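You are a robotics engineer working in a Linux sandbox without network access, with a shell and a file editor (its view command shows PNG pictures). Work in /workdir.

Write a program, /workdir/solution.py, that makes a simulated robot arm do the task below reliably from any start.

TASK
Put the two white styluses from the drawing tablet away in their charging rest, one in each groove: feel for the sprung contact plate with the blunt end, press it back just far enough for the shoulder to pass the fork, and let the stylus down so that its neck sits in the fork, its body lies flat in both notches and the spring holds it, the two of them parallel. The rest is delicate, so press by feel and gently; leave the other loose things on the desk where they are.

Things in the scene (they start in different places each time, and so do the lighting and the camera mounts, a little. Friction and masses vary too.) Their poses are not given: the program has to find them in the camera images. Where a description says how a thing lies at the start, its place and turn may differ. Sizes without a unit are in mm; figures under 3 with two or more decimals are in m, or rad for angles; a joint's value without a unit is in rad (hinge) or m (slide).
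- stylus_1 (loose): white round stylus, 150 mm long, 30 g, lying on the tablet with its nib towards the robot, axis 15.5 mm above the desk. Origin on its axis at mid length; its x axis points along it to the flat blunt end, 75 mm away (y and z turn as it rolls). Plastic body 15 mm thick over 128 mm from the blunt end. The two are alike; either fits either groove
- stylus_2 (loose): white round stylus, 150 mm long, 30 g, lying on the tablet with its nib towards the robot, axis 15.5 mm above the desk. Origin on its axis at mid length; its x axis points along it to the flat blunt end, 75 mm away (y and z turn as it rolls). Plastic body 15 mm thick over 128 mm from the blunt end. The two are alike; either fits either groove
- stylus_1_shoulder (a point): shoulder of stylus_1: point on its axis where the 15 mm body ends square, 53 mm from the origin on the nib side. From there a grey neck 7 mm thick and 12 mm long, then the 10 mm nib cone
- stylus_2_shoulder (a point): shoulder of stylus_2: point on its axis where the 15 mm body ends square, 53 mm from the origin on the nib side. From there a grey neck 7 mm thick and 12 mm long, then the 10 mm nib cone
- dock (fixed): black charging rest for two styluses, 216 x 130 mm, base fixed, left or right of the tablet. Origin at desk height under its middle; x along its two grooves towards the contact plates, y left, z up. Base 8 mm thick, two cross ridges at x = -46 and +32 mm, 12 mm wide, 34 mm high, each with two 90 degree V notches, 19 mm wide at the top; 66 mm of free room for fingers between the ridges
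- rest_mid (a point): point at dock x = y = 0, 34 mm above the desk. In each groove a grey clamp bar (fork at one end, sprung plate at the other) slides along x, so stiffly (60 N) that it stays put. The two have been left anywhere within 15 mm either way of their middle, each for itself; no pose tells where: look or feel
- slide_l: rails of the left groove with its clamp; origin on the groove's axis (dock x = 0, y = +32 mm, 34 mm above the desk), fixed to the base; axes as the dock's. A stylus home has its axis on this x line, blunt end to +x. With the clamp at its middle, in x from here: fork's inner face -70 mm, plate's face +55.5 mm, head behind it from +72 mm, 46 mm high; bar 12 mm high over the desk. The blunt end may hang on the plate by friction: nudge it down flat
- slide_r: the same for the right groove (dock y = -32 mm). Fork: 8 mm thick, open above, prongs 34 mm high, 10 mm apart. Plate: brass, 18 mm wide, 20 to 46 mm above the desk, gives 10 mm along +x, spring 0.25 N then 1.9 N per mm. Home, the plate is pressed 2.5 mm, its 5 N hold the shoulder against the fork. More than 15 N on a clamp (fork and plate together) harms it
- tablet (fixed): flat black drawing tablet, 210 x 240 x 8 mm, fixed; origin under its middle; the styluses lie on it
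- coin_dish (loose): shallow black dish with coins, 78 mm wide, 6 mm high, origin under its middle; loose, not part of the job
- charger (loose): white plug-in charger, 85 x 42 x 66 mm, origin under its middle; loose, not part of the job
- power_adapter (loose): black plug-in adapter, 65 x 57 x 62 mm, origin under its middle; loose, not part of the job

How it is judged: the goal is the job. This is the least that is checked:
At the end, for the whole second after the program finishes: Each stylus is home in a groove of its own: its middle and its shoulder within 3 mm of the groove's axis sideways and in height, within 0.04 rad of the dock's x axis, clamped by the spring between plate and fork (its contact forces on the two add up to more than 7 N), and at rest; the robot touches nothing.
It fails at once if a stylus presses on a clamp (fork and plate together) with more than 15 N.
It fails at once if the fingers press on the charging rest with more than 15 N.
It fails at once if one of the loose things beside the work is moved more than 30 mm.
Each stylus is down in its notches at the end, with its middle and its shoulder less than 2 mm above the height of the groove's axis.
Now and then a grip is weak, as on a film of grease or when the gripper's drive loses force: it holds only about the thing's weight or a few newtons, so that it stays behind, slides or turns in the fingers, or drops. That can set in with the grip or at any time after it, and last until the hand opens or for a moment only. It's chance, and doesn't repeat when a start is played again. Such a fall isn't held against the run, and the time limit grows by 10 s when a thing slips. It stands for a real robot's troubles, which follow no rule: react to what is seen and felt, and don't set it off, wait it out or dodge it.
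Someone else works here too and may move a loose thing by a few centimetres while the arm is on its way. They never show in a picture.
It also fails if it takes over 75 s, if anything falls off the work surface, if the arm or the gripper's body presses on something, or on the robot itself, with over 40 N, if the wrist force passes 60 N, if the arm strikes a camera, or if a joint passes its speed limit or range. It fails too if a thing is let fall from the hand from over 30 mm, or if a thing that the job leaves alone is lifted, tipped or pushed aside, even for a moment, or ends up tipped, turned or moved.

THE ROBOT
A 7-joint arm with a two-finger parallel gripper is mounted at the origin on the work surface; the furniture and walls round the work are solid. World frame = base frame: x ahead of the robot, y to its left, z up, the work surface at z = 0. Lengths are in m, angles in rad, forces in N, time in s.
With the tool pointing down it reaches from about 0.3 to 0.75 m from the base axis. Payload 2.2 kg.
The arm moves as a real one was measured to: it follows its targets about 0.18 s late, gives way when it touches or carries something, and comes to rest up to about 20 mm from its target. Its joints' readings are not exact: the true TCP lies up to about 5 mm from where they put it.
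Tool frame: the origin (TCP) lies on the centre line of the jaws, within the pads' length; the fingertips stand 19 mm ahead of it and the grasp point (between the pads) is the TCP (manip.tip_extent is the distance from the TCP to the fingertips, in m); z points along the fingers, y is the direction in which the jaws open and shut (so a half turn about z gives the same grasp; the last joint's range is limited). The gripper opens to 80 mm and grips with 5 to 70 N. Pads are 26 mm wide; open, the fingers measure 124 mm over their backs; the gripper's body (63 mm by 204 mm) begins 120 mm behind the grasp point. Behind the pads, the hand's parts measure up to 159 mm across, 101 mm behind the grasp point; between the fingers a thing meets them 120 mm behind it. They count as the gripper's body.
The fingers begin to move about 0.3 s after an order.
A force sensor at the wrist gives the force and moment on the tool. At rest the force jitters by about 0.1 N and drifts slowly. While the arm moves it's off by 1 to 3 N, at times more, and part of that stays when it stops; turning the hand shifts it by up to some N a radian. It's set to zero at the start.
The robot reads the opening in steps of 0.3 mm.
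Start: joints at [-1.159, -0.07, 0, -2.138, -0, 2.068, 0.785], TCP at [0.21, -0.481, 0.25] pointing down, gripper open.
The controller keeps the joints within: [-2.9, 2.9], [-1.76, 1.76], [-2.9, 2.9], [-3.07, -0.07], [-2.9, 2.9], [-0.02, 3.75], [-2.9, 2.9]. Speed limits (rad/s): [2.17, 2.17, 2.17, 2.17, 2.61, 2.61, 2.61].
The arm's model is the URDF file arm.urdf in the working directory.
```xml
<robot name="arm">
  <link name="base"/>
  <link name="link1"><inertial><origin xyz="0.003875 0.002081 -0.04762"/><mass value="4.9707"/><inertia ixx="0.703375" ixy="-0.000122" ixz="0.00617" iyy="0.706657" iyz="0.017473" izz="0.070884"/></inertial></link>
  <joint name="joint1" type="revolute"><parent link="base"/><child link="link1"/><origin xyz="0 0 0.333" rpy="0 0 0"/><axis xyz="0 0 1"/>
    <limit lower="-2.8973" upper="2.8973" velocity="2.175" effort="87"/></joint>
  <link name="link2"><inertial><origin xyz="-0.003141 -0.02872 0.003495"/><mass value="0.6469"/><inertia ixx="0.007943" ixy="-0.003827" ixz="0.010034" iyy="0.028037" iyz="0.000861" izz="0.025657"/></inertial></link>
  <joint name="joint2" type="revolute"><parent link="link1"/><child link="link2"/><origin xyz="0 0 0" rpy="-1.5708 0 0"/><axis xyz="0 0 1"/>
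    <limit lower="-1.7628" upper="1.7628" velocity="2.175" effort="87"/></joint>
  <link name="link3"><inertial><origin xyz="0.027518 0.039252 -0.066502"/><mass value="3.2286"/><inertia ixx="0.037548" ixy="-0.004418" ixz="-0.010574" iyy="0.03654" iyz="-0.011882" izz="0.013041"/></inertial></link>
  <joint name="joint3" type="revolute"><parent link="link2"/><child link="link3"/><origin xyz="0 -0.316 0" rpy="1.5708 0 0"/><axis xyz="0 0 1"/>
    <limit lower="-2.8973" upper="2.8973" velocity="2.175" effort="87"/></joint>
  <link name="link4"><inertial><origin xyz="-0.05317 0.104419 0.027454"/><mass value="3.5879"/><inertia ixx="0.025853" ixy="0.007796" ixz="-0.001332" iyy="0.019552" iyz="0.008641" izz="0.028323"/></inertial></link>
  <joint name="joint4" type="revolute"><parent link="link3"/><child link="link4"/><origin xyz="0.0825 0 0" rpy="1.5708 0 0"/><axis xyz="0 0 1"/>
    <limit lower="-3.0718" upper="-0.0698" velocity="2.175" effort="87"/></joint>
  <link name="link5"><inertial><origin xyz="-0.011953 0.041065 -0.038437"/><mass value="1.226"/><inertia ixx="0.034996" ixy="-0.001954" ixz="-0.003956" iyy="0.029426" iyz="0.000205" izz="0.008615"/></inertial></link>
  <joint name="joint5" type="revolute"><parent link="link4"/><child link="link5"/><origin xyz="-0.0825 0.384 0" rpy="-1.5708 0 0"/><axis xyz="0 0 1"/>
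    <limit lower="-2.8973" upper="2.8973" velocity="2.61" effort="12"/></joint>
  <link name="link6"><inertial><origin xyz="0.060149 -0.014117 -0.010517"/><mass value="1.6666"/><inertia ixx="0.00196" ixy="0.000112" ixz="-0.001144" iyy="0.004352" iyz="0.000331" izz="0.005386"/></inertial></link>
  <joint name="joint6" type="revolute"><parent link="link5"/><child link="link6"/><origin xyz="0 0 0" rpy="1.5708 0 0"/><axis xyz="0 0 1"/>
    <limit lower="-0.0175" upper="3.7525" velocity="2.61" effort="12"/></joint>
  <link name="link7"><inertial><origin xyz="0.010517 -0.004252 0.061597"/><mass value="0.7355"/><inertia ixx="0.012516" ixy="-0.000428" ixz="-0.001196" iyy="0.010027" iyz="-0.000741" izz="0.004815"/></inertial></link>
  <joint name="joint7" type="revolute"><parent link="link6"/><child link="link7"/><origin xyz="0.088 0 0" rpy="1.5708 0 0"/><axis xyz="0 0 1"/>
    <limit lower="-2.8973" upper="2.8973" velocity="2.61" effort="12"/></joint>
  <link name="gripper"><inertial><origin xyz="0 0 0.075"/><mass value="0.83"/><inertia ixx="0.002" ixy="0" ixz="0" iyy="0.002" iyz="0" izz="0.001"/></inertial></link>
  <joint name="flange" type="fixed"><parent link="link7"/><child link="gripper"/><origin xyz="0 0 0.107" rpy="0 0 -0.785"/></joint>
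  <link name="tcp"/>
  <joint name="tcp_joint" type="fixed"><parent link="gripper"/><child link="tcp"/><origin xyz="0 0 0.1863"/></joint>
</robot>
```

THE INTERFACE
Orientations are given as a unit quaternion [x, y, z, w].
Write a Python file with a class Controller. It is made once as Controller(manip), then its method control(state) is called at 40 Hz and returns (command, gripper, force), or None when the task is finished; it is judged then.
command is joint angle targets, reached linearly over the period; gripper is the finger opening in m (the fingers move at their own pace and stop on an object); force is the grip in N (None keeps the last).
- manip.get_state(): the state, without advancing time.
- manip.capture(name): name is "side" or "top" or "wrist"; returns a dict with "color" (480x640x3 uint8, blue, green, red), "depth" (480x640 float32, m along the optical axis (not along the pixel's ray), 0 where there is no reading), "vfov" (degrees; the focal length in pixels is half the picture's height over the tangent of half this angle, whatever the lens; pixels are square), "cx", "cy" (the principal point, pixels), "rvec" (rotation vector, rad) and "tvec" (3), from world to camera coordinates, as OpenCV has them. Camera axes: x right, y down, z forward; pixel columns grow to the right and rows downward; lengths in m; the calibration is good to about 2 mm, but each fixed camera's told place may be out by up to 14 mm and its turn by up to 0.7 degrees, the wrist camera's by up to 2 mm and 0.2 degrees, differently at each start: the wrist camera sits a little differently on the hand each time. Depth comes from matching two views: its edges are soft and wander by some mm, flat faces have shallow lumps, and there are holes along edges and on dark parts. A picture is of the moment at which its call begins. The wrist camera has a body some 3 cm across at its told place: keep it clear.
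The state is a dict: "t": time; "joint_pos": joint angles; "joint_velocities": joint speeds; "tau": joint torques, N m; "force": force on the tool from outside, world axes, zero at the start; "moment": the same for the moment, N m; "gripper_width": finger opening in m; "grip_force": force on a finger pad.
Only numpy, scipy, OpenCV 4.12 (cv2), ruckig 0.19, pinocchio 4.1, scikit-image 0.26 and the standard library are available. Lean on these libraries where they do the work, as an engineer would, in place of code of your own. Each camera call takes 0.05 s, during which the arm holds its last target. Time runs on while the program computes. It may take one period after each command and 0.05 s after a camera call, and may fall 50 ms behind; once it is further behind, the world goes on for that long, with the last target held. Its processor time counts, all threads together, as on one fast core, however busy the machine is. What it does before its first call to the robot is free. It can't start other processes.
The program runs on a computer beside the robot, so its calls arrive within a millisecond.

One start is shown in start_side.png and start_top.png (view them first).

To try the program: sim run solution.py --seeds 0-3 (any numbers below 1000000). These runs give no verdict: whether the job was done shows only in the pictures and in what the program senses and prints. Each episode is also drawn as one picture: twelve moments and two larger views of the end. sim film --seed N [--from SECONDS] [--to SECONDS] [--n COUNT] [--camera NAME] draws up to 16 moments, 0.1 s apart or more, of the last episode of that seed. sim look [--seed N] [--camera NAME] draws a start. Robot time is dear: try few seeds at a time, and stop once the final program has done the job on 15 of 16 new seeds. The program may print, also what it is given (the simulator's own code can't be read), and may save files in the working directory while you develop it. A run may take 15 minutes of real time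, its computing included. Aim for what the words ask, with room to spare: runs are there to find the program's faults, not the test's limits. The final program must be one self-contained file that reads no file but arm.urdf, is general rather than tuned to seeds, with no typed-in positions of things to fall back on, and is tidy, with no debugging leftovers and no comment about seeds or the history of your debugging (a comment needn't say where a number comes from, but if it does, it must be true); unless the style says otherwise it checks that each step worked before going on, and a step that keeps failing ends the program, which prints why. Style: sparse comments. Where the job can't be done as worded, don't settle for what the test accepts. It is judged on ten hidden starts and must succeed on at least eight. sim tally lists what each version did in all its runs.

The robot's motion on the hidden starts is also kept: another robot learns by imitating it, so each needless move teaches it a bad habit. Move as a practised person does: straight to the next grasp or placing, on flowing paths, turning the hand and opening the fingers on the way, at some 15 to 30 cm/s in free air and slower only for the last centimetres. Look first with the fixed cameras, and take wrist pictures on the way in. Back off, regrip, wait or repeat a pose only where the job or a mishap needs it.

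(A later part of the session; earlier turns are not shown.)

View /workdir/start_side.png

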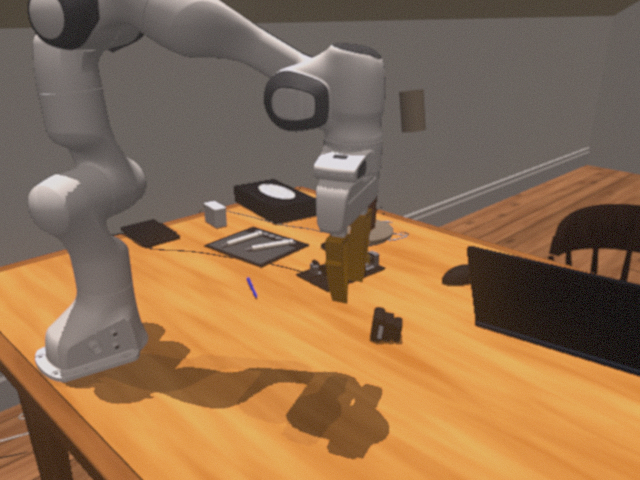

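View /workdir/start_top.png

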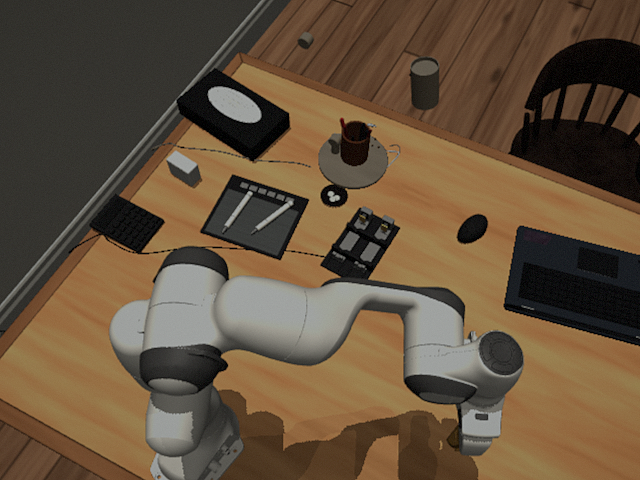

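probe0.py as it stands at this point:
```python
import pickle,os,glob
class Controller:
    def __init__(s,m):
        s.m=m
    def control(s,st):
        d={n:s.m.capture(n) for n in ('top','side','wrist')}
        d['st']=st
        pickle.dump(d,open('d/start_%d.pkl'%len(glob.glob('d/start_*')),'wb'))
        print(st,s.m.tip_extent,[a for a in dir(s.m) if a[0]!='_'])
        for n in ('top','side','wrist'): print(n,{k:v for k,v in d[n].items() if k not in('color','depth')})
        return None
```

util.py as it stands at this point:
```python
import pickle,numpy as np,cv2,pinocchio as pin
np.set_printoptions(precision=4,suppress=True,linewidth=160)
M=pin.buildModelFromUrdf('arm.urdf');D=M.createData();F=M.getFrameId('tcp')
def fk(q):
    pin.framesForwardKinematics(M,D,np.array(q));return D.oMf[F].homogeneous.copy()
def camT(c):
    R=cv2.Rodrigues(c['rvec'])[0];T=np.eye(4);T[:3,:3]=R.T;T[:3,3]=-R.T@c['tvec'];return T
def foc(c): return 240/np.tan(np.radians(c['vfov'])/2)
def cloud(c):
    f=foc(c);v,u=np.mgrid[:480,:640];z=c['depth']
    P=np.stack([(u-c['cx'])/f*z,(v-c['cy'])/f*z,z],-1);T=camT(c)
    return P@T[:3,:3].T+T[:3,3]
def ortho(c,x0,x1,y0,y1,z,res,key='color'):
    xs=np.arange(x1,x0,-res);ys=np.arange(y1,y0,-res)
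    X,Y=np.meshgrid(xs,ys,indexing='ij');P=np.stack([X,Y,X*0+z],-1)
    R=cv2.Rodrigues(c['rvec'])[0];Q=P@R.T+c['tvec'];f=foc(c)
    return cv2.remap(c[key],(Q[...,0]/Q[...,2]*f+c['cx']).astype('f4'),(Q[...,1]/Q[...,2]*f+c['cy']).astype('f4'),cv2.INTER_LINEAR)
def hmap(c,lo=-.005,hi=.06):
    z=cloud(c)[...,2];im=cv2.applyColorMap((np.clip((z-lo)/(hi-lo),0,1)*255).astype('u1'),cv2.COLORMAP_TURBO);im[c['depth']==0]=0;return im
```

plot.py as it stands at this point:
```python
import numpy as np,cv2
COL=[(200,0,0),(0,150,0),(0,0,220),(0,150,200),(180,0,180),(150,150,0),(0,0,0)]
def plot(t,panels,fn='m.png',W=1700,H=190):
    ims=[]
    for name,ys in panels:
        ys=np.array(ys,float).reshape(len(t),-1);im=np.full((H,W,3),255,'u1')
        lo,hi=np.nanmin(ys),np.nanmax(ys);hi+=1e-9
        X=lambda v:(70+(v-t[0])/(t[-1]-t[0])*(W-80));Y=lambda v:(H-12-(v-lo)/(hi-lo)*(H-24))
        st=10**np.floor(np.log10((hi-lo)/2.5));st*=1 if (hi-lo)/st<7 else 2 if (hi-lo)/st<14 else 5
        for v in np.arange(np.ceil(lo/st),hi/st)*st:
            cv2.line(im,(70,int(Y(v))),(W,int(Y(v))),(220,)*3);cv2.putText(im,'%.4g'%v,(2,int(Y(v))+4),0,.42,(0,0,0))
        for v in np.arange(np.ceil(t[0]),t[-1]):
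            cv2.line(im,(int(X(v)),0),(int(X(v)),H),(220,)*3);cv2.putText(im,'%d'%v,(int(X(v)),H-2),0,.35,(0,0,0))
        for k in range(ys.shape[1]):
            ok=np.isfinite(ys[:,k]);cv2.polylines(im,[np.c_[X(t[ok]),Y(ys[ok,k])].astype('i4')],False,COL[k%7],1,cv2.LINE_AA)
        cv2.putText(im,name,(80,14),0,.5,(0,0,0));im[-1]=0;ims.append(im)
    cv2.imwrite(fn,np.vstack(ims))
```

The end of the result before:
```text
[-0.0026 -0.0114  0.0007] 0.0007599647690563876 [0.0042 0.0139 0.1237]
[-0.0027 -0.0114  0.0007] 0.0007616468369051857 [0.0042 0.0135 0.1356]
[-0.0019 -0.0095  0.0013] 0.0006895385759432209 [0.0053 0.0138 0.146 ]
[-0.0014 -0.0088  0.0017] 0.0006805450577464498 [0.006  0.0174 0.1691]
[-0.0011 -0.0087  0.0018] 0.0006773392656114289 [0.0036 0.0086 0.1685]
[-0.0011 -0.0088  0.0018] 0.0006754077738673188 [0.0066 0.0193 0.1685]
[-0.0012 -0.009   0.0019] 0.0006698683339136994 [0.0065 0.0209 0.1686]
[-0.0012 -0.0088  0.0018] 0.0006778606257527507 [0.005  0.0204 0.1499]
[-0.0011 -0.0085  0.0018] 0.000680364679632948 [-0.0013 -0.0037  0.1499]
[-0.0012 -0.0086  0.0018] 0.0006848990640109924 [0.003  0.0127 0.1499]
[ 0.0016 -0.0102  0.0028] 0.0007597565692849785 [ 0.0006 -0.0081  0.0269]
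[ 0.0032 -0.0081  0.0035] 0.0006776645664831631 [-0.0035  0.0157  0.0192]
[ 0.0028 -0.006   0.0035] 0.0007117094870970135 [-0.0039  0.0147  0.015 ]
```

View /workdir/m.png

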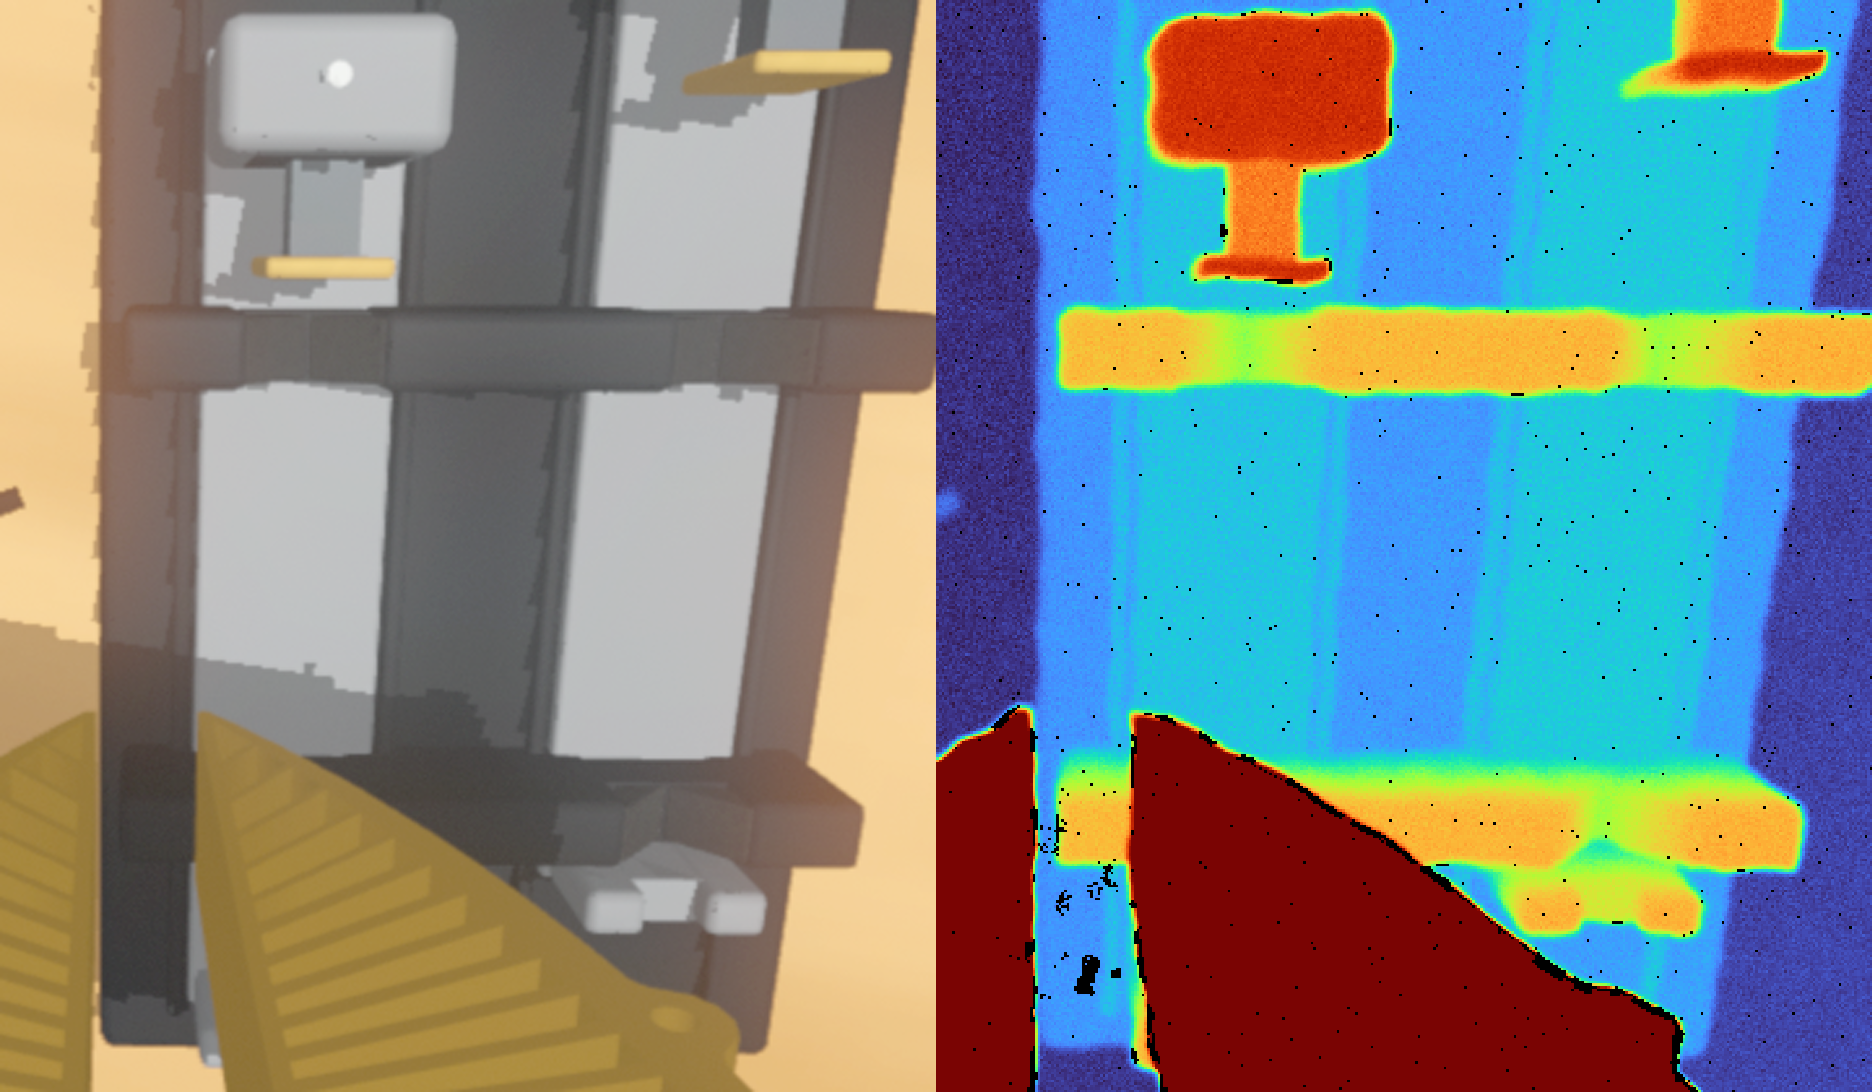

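```bash
cd /workdir; sed -i '/print/d' probe0.py; sim run probe0.py --seeds 2-9 | grep seed; 
cat > servo.py <<'E'
import numpy as np
import pinocchio as pin
import ruckig
from scipy.spatial.transform import Rotation

DT = 0.025
DOWN = np.diag([1.0, -1.0, -1.0])

# The arm's own impedance loop and joint friction, fitted to recorded joint torques.
JOINT_K = np.diag([40.0, 30, 50, 25, 35, 25, 10])
JOINT_D = np.diag([4.0, 6, 5, 5, 3, 2, 1])
FLANGE_K = np.diag([400.0, 400, 400, 15, 15, 15])
FLANGE_D = np.diag([37.0, 37, 37, 2, 2, 2])
FRICTION = np.array([0.77, 1.05, 0.6, 0.9, 0.7, 0.76, 0.45])
ROTOR = np.diag([0.13, 0.25, 0.1, 0.1, 0.04, 0.04, 0.04])
LEAD = 0.063 + DT
STEERED = [0, 1, 3, 4, 5, 6]
P=dict(alpha=.9,kp=.6,kd=.3,lam=4,v0=.006,ki=2.,ob=3.)

def pose_matrix(pose):
    T = np.eye(4)
    T[:3, :3] = Rotation.from_euler("xyz", pose[3:]).as_matrix() @ DOWN
    T[:3, 3] = pose[:3]
    return T

def pose_vector(T):
    return np.r_[T[:3, 3], Rotation.from_matrix(T[:3, :3] @ DOWN).as_euler("xyz")]

class Path:
    def __init__(self, pose):
        self.reset(pose)

    def reset(self, pose):
        self.base, self.goal, self.strokes = pose.copy(), pose.copy(), []

    def add(self, start, goal, speed, accel=0.8):
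        delta = goal - self.goal
        length = max(np.linalg.norm(delta[:3]), 0.25 * np.linalg.norm(delta[3:]), 1e-6)
        request, profile = ruckig.InputParameter(1), ruckig.Trajectory(1)
        request.target_position = [length]
        request.max_velocity, request.max_acceleration = [speed], [accel]
        request.max_jerk = [5 * accel]
        ruckig.Ruckig(1).calculate(request, profile)
        self.strokes.append((start, profile, delta / length))
        self.goal = goal.copy()
        return start + profile.duration

    def at(self, t):
        pose = self.base.copy()
        for start, profile, direction in self.strokes:
            pose += direction * profile.at_time(min(max(t - start, 0), profile.duration))[0][0]
        return pose

class Arm:
    def __init__(self):
        self.model = pin.buildModelFromUrdf("arm.urdf")
        self.data = self.model.createData()
        self.tcp, self.flange = self.model.getFrameId("tcp"), self.model.getFrameId("gripper")
        self.bias = np.zeros(7)
        self.trim = np.zeros(7)
        self.last=None

    def fk(self, q):
        pin.framesForwardKinematics(self.model, self.data, q)
        return self.data.oMf[self.tcp].homogeneous.copy()

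    def jacobian(self, q, frame):
        return pin.computeFrameJacobian(self.model, self.data, q, frame, pin.LOCAL_WORLD_ALIGNED).copy()

    def ik(self, pose, q):
        T, q = pose_matrix(pose), q.copy()
        for _ in range(3):
            now = self.fk(q)
            error = np.r_[T[:3, 3] - now[:3, 3], pin.log3(T[:3, :3] @ now[:3, :3].T)]
            q[STEERED] += np.linalg.solve(self.jacobian(q, self.tcp)[:, STEERED], error)
        return q

    def command(self, state, path, wrench, integrate=True):
        t, q, v = state["t"], state["joint_pos"], state["joint_velocities"]
        seed = q.copy()
        seed[2] = np.clip(q[2], -0.02, 0.02)
        h = 2 * DT
        before, now, after = (self.ik(path.at(t + s), seed) for s in (-h, 0, h))
        early, ahead, late = (self.ik(path.at(t + LEAD + s), seed) for s in (-h, 0, h))
        speed, accel = (late - early) / (2 * h), (late - 2 * ahead + early) / h**2
        error, lag = now - q, (after - before) / (2 * h) - v
        J = self.jacobian(ahead, self.flange)
        K, D = JOINT_K + J.T @ FLANGE_K @ J, JOINT_D + J.T @ FLANGE_D @ J
        mass = pin.crba(self.model, self.data, q) + ROTOR
        Jt=self.jacobian(q, self.tcp)
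        if self.last is not None and integrate:
            t0,v0,tau0=self.last
            a=(v-v0)/(t-t0)
            r=(state['tau']+tau0)/2-pin.rnea(self.model,self.data,q-v*(t-t0)/2,(v+v0)/2,a)-ROTOR@a-FRICTION*np.sign(v)
            moving=(abs(v)>.008)&(v*v0>0)&(abs(v0)>.008)
            self.bias+=P['ob']*DT*moving*(r-self.bias)
        self.last=t,v,state['tau']
        if integrate:
            self.trim=np.clip(self.trim*(1-.5*DT)+P['ki']*DT*np.diag(K)*np.clip(error,-.003,.003),-.4*FRICTION,.4*FRICTION)
        slide = np.clip((speed + P['lam'] * error) / P['v0'], -1, 1)
        slide[2]=0
        torque = D @ (speed + P['kd']*lag) + mass @ accel + P['alpha'] * FRICTION * slide + self.bias + self.trim + Jt.T @ wrench
        return ahead + P['kp'] * error + np.linalg.solve(K, torque)
E
cat > mysim.py <<'E'
from util import *;from plot import *
import servo;from servo import *
import sys
def run(fs=1.,delay=.063,pl=False,seed=0):
    rng=np.random.default_rng(seed)
    arm=Arm();q=np.array([-1.159,-0.0624,0,-2.138,0,2.068,0.785]);v=np.zeros(7)
    path=Path(pose_vector(arm.fk(q)));fr=FRICTION*fs;bias=np.array([0,-1.9,.1,.72,0,0,-.01])
    g=np.array([.53,.2,.12,0,0,.3]);e=path.add(.1,g,.3);g=g.copy();g[2]=.025;e=path.add(e-.4,g,.12);marks=[e+.1]
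    g[2]=.08;e=path.add(e+.6,g,.2);g[:]=[.55,-.1,.08,0,.01,-.1];e=path.add(e-.35,g,.3);g[2]=.055;g[1]+=.002;e=path.add(e-.2,g,.05);marks+=[e]
    g[0]+=.01;e=path.add(e,g,.012);marks+=[e];g[2]-=.009;e=path.add(e+.3,g,.012);marks+=[e-.3,e,e+1]
    T=[0];C=[q.copy()];t=0;out=[];tau=np.zeros(7);h=.0025;f=np.zeros(7);G=M.getFrameId('gripper')
    while t<e+1.1:
        st=dict(t=t,joint_pos=q.copy(),joint_velocities=v+rng.normal(0,.0013,7),tau=tau+pin.computeGeneralizedGravity(M,D,q)+rng.normal(0,.025,7))
        c=arm.command(st,path,np.zeros(6));T.append(t+DT);C.append(c);Ca=np.array(C[-12:]);Ta=T[-12:]
        out.append(np.r_[t,pose_vector(arm.fk(q))-path.at(t),c-q])
        J=pin.computeFrameJacobian(M,D,q,G,pin.LOCAL_WORLD_ALIGNED);K=JOINT_K+J.T@FLANGE_K@J;Dm=JOINT_D+J.T@FLANGE_D@J
        Mi=np.linalg.inv(pin.crba(M,D,q)+ROTOR)
        for i in range(10):
            cc=np.array([np.interp(t-delay,Ta,Ca[:,j]) for j in range(7)])
            tau=K@(cc-q)-Dm@v
            cor=pin.nonLinearEffects(M,D,q,v).copy()-pin.computeGeneralizedGravity(M,D,q)
            vf=v+h*Mi@(tau-bias-cor+f)
            for it in range(6):
                for j in range(7):
                    n=min(max(f[j]-vf[j]/(h*Mi[j,j]),-fr[j]),fr[j]);vf+=h*Mi[:,j]*(n-f[j]);f[j]=n
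            v=vf;q=q+h*v;t+=h
    o=np.array(out)
    if pl:plot(o[:,0],[('xyz',o[:,1:4]*1e3),('xyz',np.clip(o[:,1:4]*1e3,-1.5,1.5)),('rpy',np.clip(o[:,4:7]*1e3,-10,10)),('cmd',np.clip(o[:,7:]*1e3,-60,60))])
    k=np.searchsorted(o[:,0],marks);late=o[:,0]>marks[1]
    return np.r_[abs(o[k,1:4]).max(0),abs(o[k,4:7]).max(0),np.sqrt((o[late,1:4]**2).sum(1).mean()),abs(np.diff(o[late,7:],axis=0)).mean()]*1e3
if __name__=='__main__':
    base=dict(P)
    for ch in [{},dict(kp=1.2),dict(kp=1.2,kd=.7),dict(kd=0),dict(ki=0),dict(ki=5),dict(v0=.015),dict(lam=8),dict(alpha=.75),dict(ob=1)]:
        P.update(base);P.update(ch);print(ch)
        for fs in(.8,1,1.25):print('   ',fs,run(fs).round(2))
    P.update(base);run(pl=True)
E
time python mysim.py
```

View /workdir/m.png

```text
seed 2: ran (1.45 s)
seed 3: ran (1.45 s)
seed 4: ran (1.45 s)
seed 5: ran (1.45 s)
seed 6: ran (1.45 s)
seed 7: ran (1.45 s)
seed 8: ran (1.45 s)
seed 9: ran (1.45 s)
{}
    0.8 [0.34 0.22 0.09 0.35 0.9  0.88 0.33 0.49]
    1 [0.61 0.25 0.16 0.8  0.76 0.46 0.28 0.36]
    1.25 [1.25 0.51 0.58 1.14 5.08 2.9  0.92 0.46]
{'kp': 1.2}
    0.8 [0.15 0.3  0.35 0.23 0.37 0.62 0.36 0.49]
    1 [0.46 0.22 0.46 0.64 0.62 0.23 0.22 0.37]
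    1.25 [0.61 0.29 0.8  0.87 1.88 2.48 0.66 0.48]
{'kp': 1.2, 'kd': 0.7}
    0.8 [0.23 0.22 0.12 0.27 0.64 0.72 0.22 0.57]
    1 [0.41 0.21 0.23 0.68 0.45 0.31 0.25 0.42]
    1.25 [0.64 0.34 0.24 0.93 2.41 2.07 0.57 0.45]
{'kd': 0}
    0.8 [0.24 0.31 0.1  0.35 1.01 0.93 0.39 0.42]
    1 [0.43 0.15 0.23 0.79 0.92 0.45 0.35 0.31]
    1.25 [1.24 0.41 0.94 1.19 5.69 2.88 1.07 0.49]
{'ki': 0}
    0.8 [0.32 0.29 0.25 0.31 0.87 0.46 0.4  0.41]
    1 [0.47 0.1  0.23 0.84 1.2  0.88 0.44 0.25]
    1.25 [1.47 0.97 0.54 1.07 4.52 2.94 1.14 0.31]
{'ki': 5}
    0.8 [0.9  0.36 0.95 0.22 1.09 0.94 0.79 0.8 ]
    1 [0.7  0.46 1.04 0.55 1.02 0.88 0.84 0.68]
    1.25 [0.55 0.44 0.62 0.83 0.81 3.04 0.88 0.53]
{'v0': 0.015}
    0.8 [0.34 0.39 0.14 0.82 1.03 1.33 0.4  0.4 ]
    1 [0.52 0.51 0.22 0.82 0.99 0.65 0.43 0.37]
    1.25 [1.51 0.71 0.57 1.17 5.38 2.82 1.03 0.43]
{'lam': 8}
    0.8 [0.39 0.12 0.13 0.08 0.82 0.45 0.3  0.74]
    1 [0.55 0.14 0.25 0.42 0.76 0.59 0.25 0.36]
    1.25 [1.2  0.44 0.44 1.13 4.94 3.08 0.85 0.52]
{'alpha': 0.75}
    0.8 [0.51 0.28 0.2  0.81 1.72 0.84 0.37 0.31]
    1 [0.57 0.43 0.36 0.93 2.51 1.61 0.63 0.39]
    1.25 [1.98 0.82 0.53 1.28 6.45 4.14 1.23 0.42]
{'ob': 1}
    0.8 [0.35 0.27 0.18 0.29 0.54 0.82 0.33 0.46]
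    1 [0.58 0.3  0.13 0.8  0.77 0.39 0.28 0.35]
    1.25 [1.04 0.67 0.55 1.06 4.04 2.78 0.84 0.45]

real	0m53.625s
user	0m53.825s
sys	0m0.109s
```

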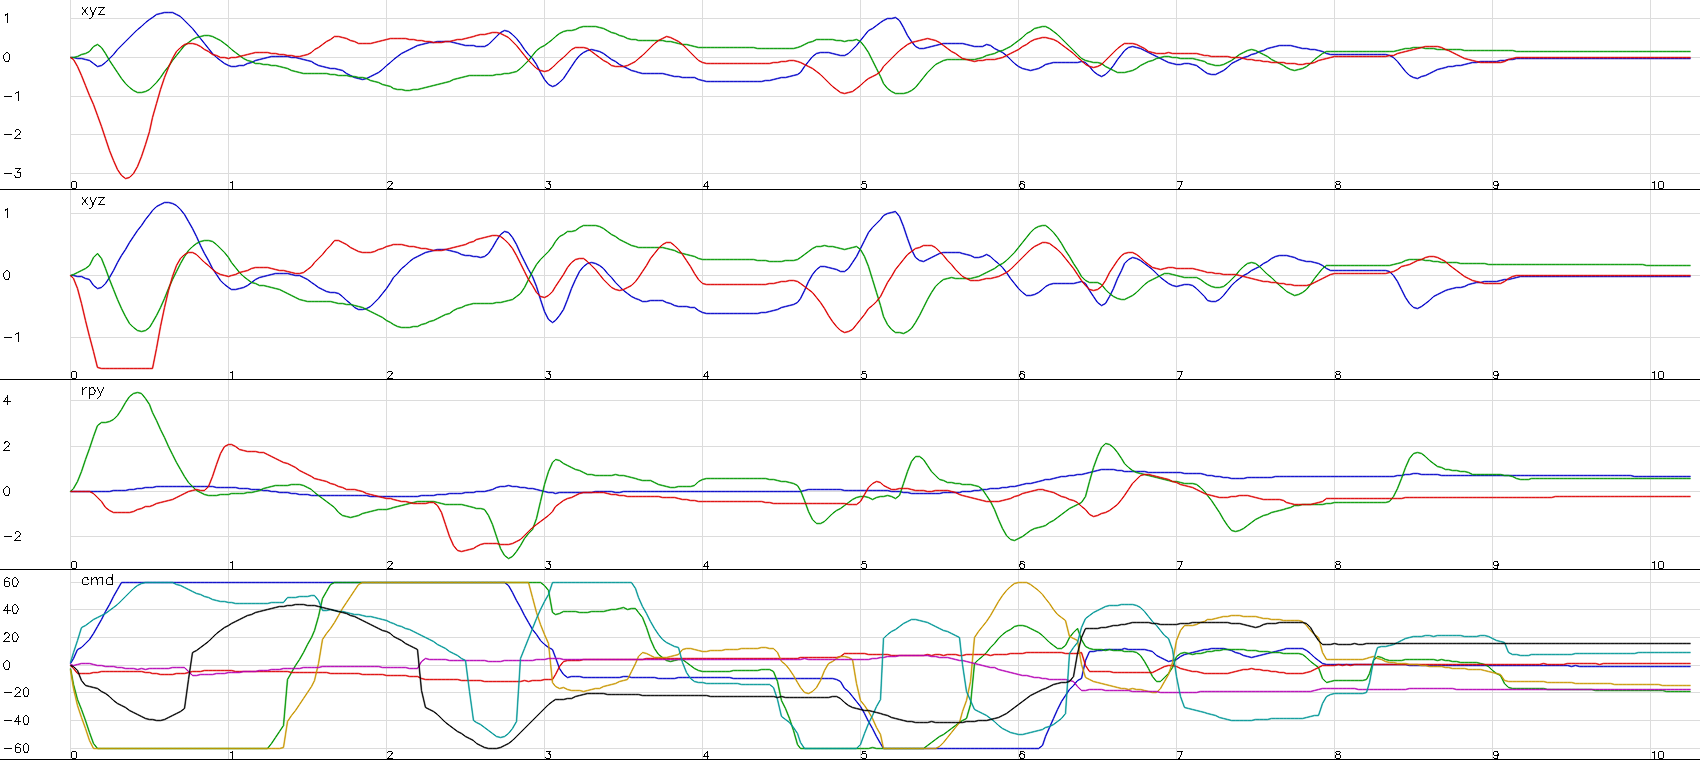

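```bash
cd /workdir; python -c "
from util import *
I=[]
for i in range(9):
  d=pickle.load(open('d/start_%d.pkl'%i,'rb'));c=d['top']
  I.append(ortho(c,.25,.85,-.4,.4,.012,.00125)[:480,:640])
  P=cloud(c);k=(abs(P[...,0]-.5)<.25)&(abs(P[...,1])<.4)&(abs(P[...,2])<.05)&(c['depth']>0);print(np.median(P[k][:,2]),camT(c)[:3,3],c['vfov'],(np.linalg.inv(fk(d['st']['joint_pos']))@camT(d['wrist']))[:3,3],d['st']['joint_pos'][:4])
  w=d['wrist'];hsv=cv2.cvtColor(w['color'],cv2.COLOR_BGR2HSV)
cv2.imwrite('m.png',np.vstack([np.hstack(I[i:i+3]) for i in(0,3,6)]))
"
```

View /workdir/m.png

```text
-0.002123603386008366 [-0.1944 -0.3867  1.5176] 40.691035458890845 [ 0.0739 -0.0082 -0.1671] [-1.159  -0.0624  0.     -2.1375]
0.008963461261474404 [-0.2011 -0.3981  1.5555] 40.691035458890845 [ 0.0739 -0.0082 -0.1671] [-1.159  -0.0624  0.     -2.1375]
0.00429747191350216 [-0.1868 -0.398   1.5487] 40.691035458890845 [ 0.0739 -0.0082 -0.1671] [-1.159  -0.0624 -0.     -2.1375]
-0.009086196929330992 [-0.2136 -0.3909  1.5431] 40.691035458890845 [ 0.0739 -0.0082 -0.1671] [-1.159  -0.0624  0.     -2.1375]
-0.010125438140993537 [-0.1906 -0.3897  1.5108] 40.691035458890845 [ 0.0739 -0.0082 -0.1671] [-1.159  -0.0624  0.     -2.1375]
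-0.0027280264445168623 [-0.2094 -0.4077  1.5497] 40.691035458890845 [ 0.0739 -0.0082 -0.1671] [-1.159  -0.0624  0.     -2.1375]
0.0043185133565804 [-0.1951 -0.382   1.5164] 40.691035458890845 [ 0.0739 -0.0082 -0.1671] [-1.159  -0.0624  0.     -2.1375]
0.0015249423320793376 [-0.2149 -0.3883  1.5428] 40.691035458890845 [ 0.0739 -0.0082 -0.1671] [-1.159  -0.0624 -0.     -2.1375]
-0.0022528665167340645 [-0.211  -0.3913  1.5454] 40.691035458890845 [ 0.0739 -0.0082 -0.1671] [-1.159  -0.0624  0.     -2.1375]
```

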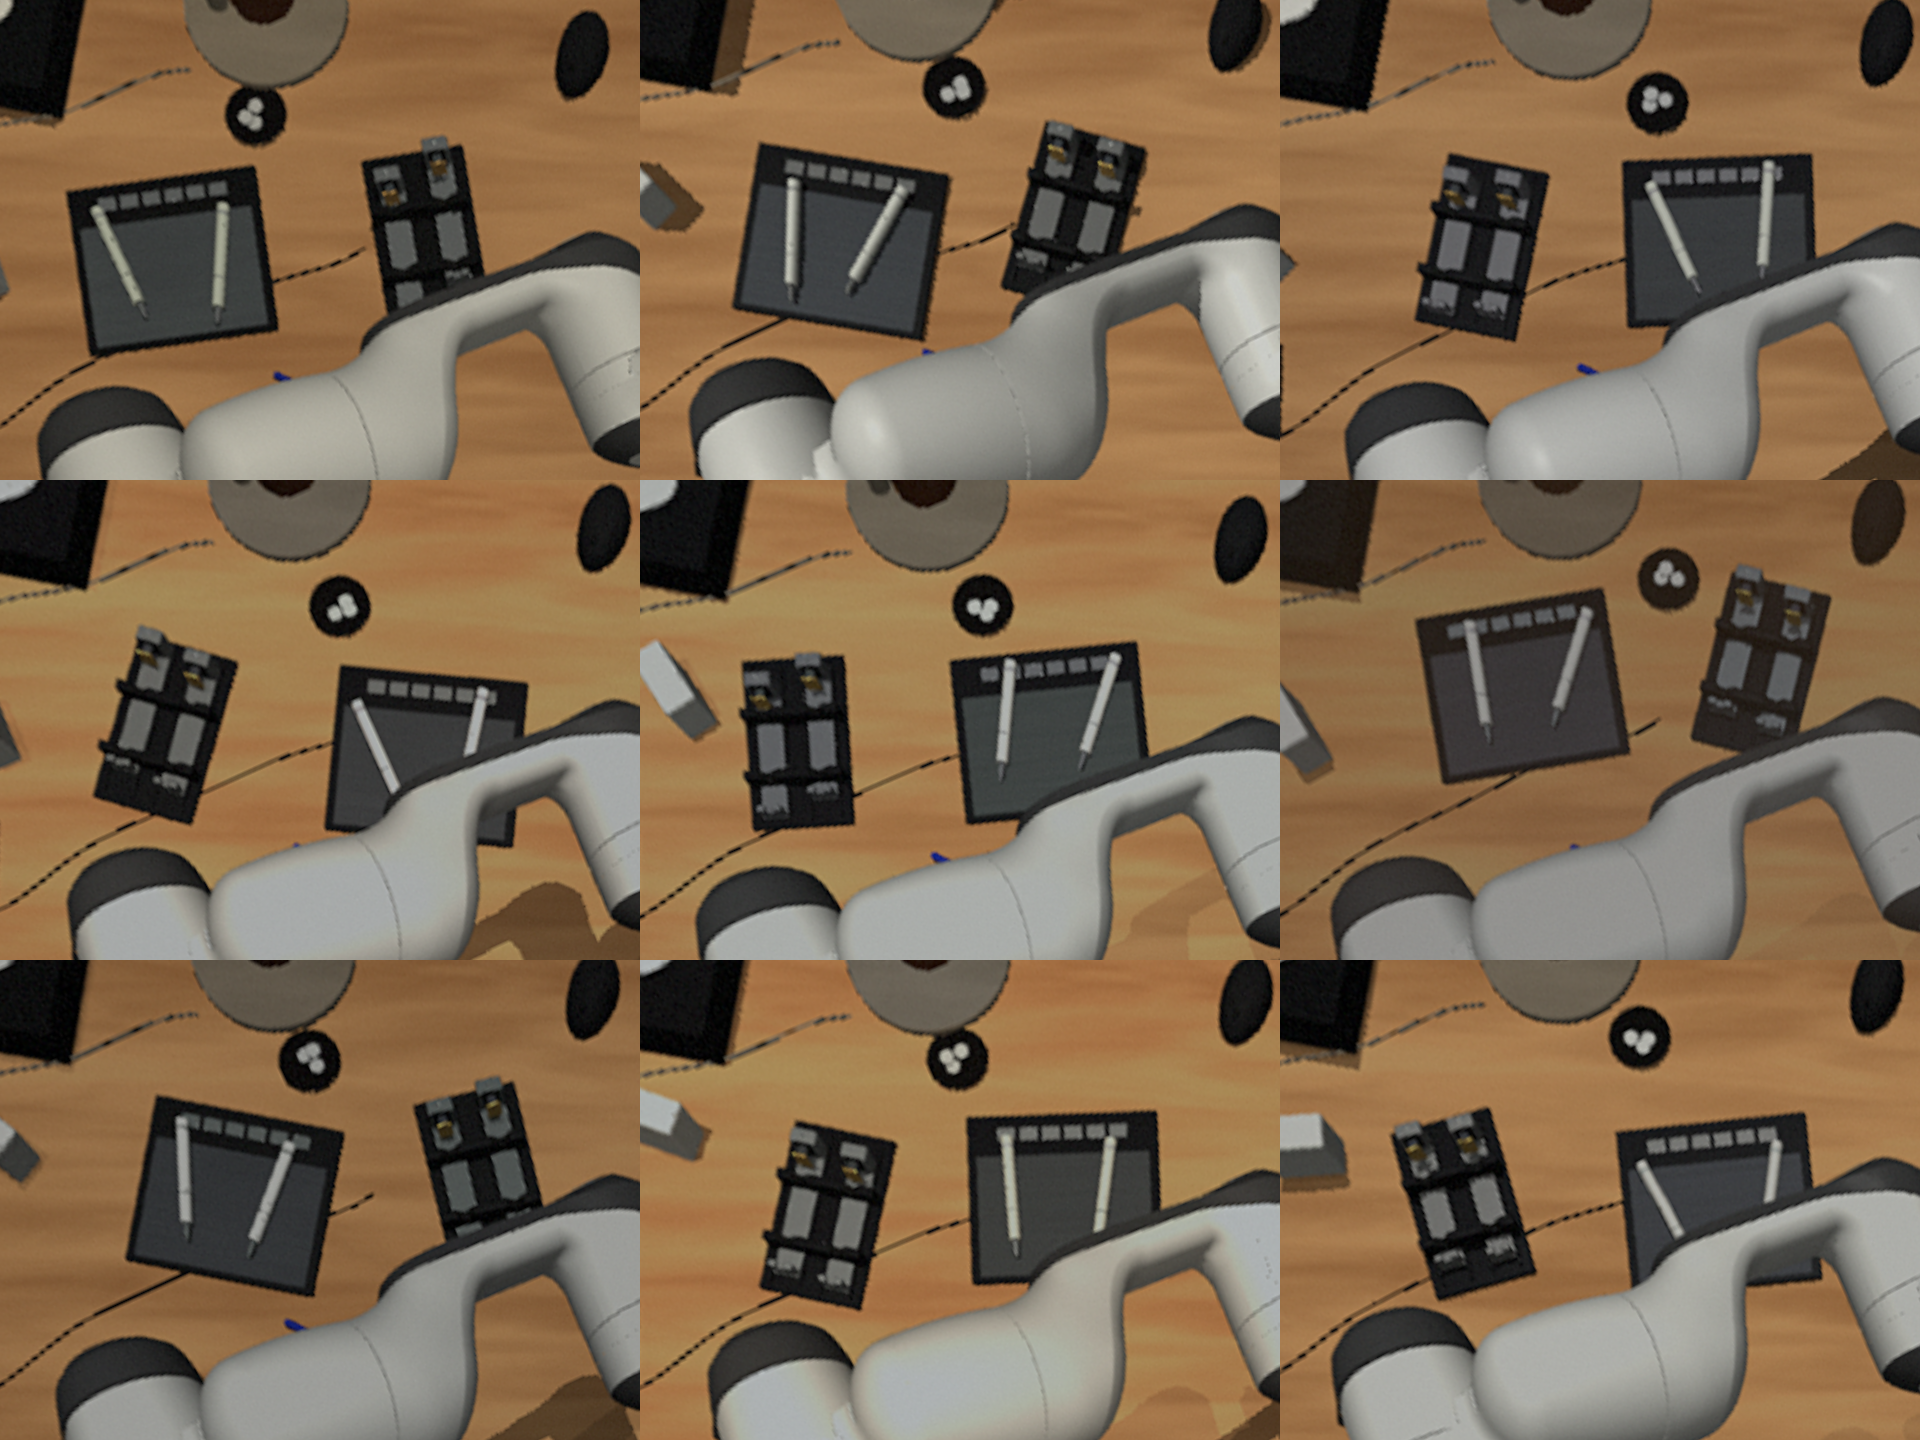

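```bash
cd /workdir; cat > dockgeo.py <<'E'
from util import *
from scipy.optimize import least_squares
from scipy.spatial.transform import Rotation as Ro
log,pics=pickle.load(open('d/p1.pkl','rb'))
def box(P,c,h):
    d=abs(P-c)-h;return np.linalg.norm(np.maximum(d,0),axis=1)+np.minimum(d.max(1),0)
def sdf(P,L,v,bw):
    Q=P.copy();Q[:,1]=abs(Q[:,1])
    r=np.minimum(box(Q,[-.046,0,0],[.006,L,.034]),box(Q,[.032,0,0],[.006,L,.034]))
    r=np.maximum(r,(Q[:,2]-v-abs(Q[:,1]-.032))*.7071)
    return np.minimum.reduce([Q[:,2],box(Q,0,[.108,.065,.008]),r,box(Q,[0,.032,0],[.07,bw,.012])])
x=np.array([.565,-.135,.003,0,0,.17,.06,.0245,.015])
for i in (2,3,4,5,6,7,8,9,1,0,10):
    c=pics[i];P=cloud(c)[c['depth']>0][::23]
    def loc(x,P):return (P-x[:3])@Ro.from_euler('xyz',x[3:6]).as_matrix()
    for fs in (.01,.003,.001):
        Q=loc(x,P);k=(abs(Q[:,0])<.13)&(abs(Q[:,1])<.085)&(Q[:,2]<.04)&~((abs(abs(Q[:,1])-.032)<.02)&((Q[:,0]>.04)|(Q[:,0]<-.054)))
        r=least_squares(lambda x:sdf(loc(x,P[k]),*x[6:]),x,loss='cauchy',f_scale=fs,x_scale=[1,1,1,10,10,10,1,1,1]);x=r.x
    print(i,(x*1000).round(1),np.median(abs(r.fun))*1000)
    if i==3:
        Q=loc(x,cloud(c)[c['depth']>0])*1000;im=np.full((1100,1900,3),255,'u1')
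        def pl(k,a,oy):
            for u,w in Q[k][:,[a,2]]:
                if 0<=int(950+u*8)<1900 and -3<w<48: im[int(oy-w*7),int(950+u*8)]=0
        pl(abs(Q[:,0]-32)<4,1,350);pl(abs(Q[:,0]+7)<15,1,350);pl(abs(Q[:,1]-32)<3,0,720);pl(abs(Q[:,1]+32)<8,0,1070)
        for u in range(-110,111,10):cv2.line(im,(950+u*8,0),(950+u*8,1100),(255,200,200));cv2.putText(im,str(u),(950+u*8,12),0,.4,(0,0,255))
        for oy in(350,720,1070):
            for w in range(0,50,10):cv2.line(im,(0,oy-w*7),(1900,oy-w*7),(255,200,200))
        cv2.imwrite('m.png',im)
E
python dockgeo.py
```

View /workdir/m.png

```text
2 [ 566.5 -151.2    2.6   -8.9    3.4  160.4   63.2   23.3   19.1] 0.5142426840004609
3 [ 567.  -150.3    3.    -8.6    2.5  165.5   62.    23.1   20.2] 0.46450009013068466
4 [ 566.8 -150.1    3.    -9.2    2.1  165.4   61.8   23.1   20.2] 0.47963847907071117
5 [ 566.9 -150.3    3.    -8.1    3.3  166.6   61.6   23.4   20.1] 0.48470856456218037
6 [ 567.  -150.2    3.1   -7.6    2.3  165.7   61.9   23.4   19.7] 0.47474417739552194
7 [ 567.1 -150.4    3.    -7.6    2.7  165.6   62.    23.3   20.4] 0.48705700960583864
8 [ 566.9 -150.2    3.    -8.4    2.   167.5   62.8   23.2   19.8] 0.48753783510311494
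9 [ 567.1 -150.4    3.    -7.9    3.1  165.9   61.    23.4   20.2] 0.47377467372067905
1 [ 565.9 -153.4    2.3  -11.3    4.3  159.1   61.8   23.2   19.3] 0.5699551128146557
0 [ 565.8 -153.5    2.3  -10.6    4.7  164.3   60.7   23.4   20.3] 0.5648489492798923
10 [ 566.8 -153.     4.2   -7.7    0.3  164.2   60.9   23.3   20.3] 0.5376450938306564
```

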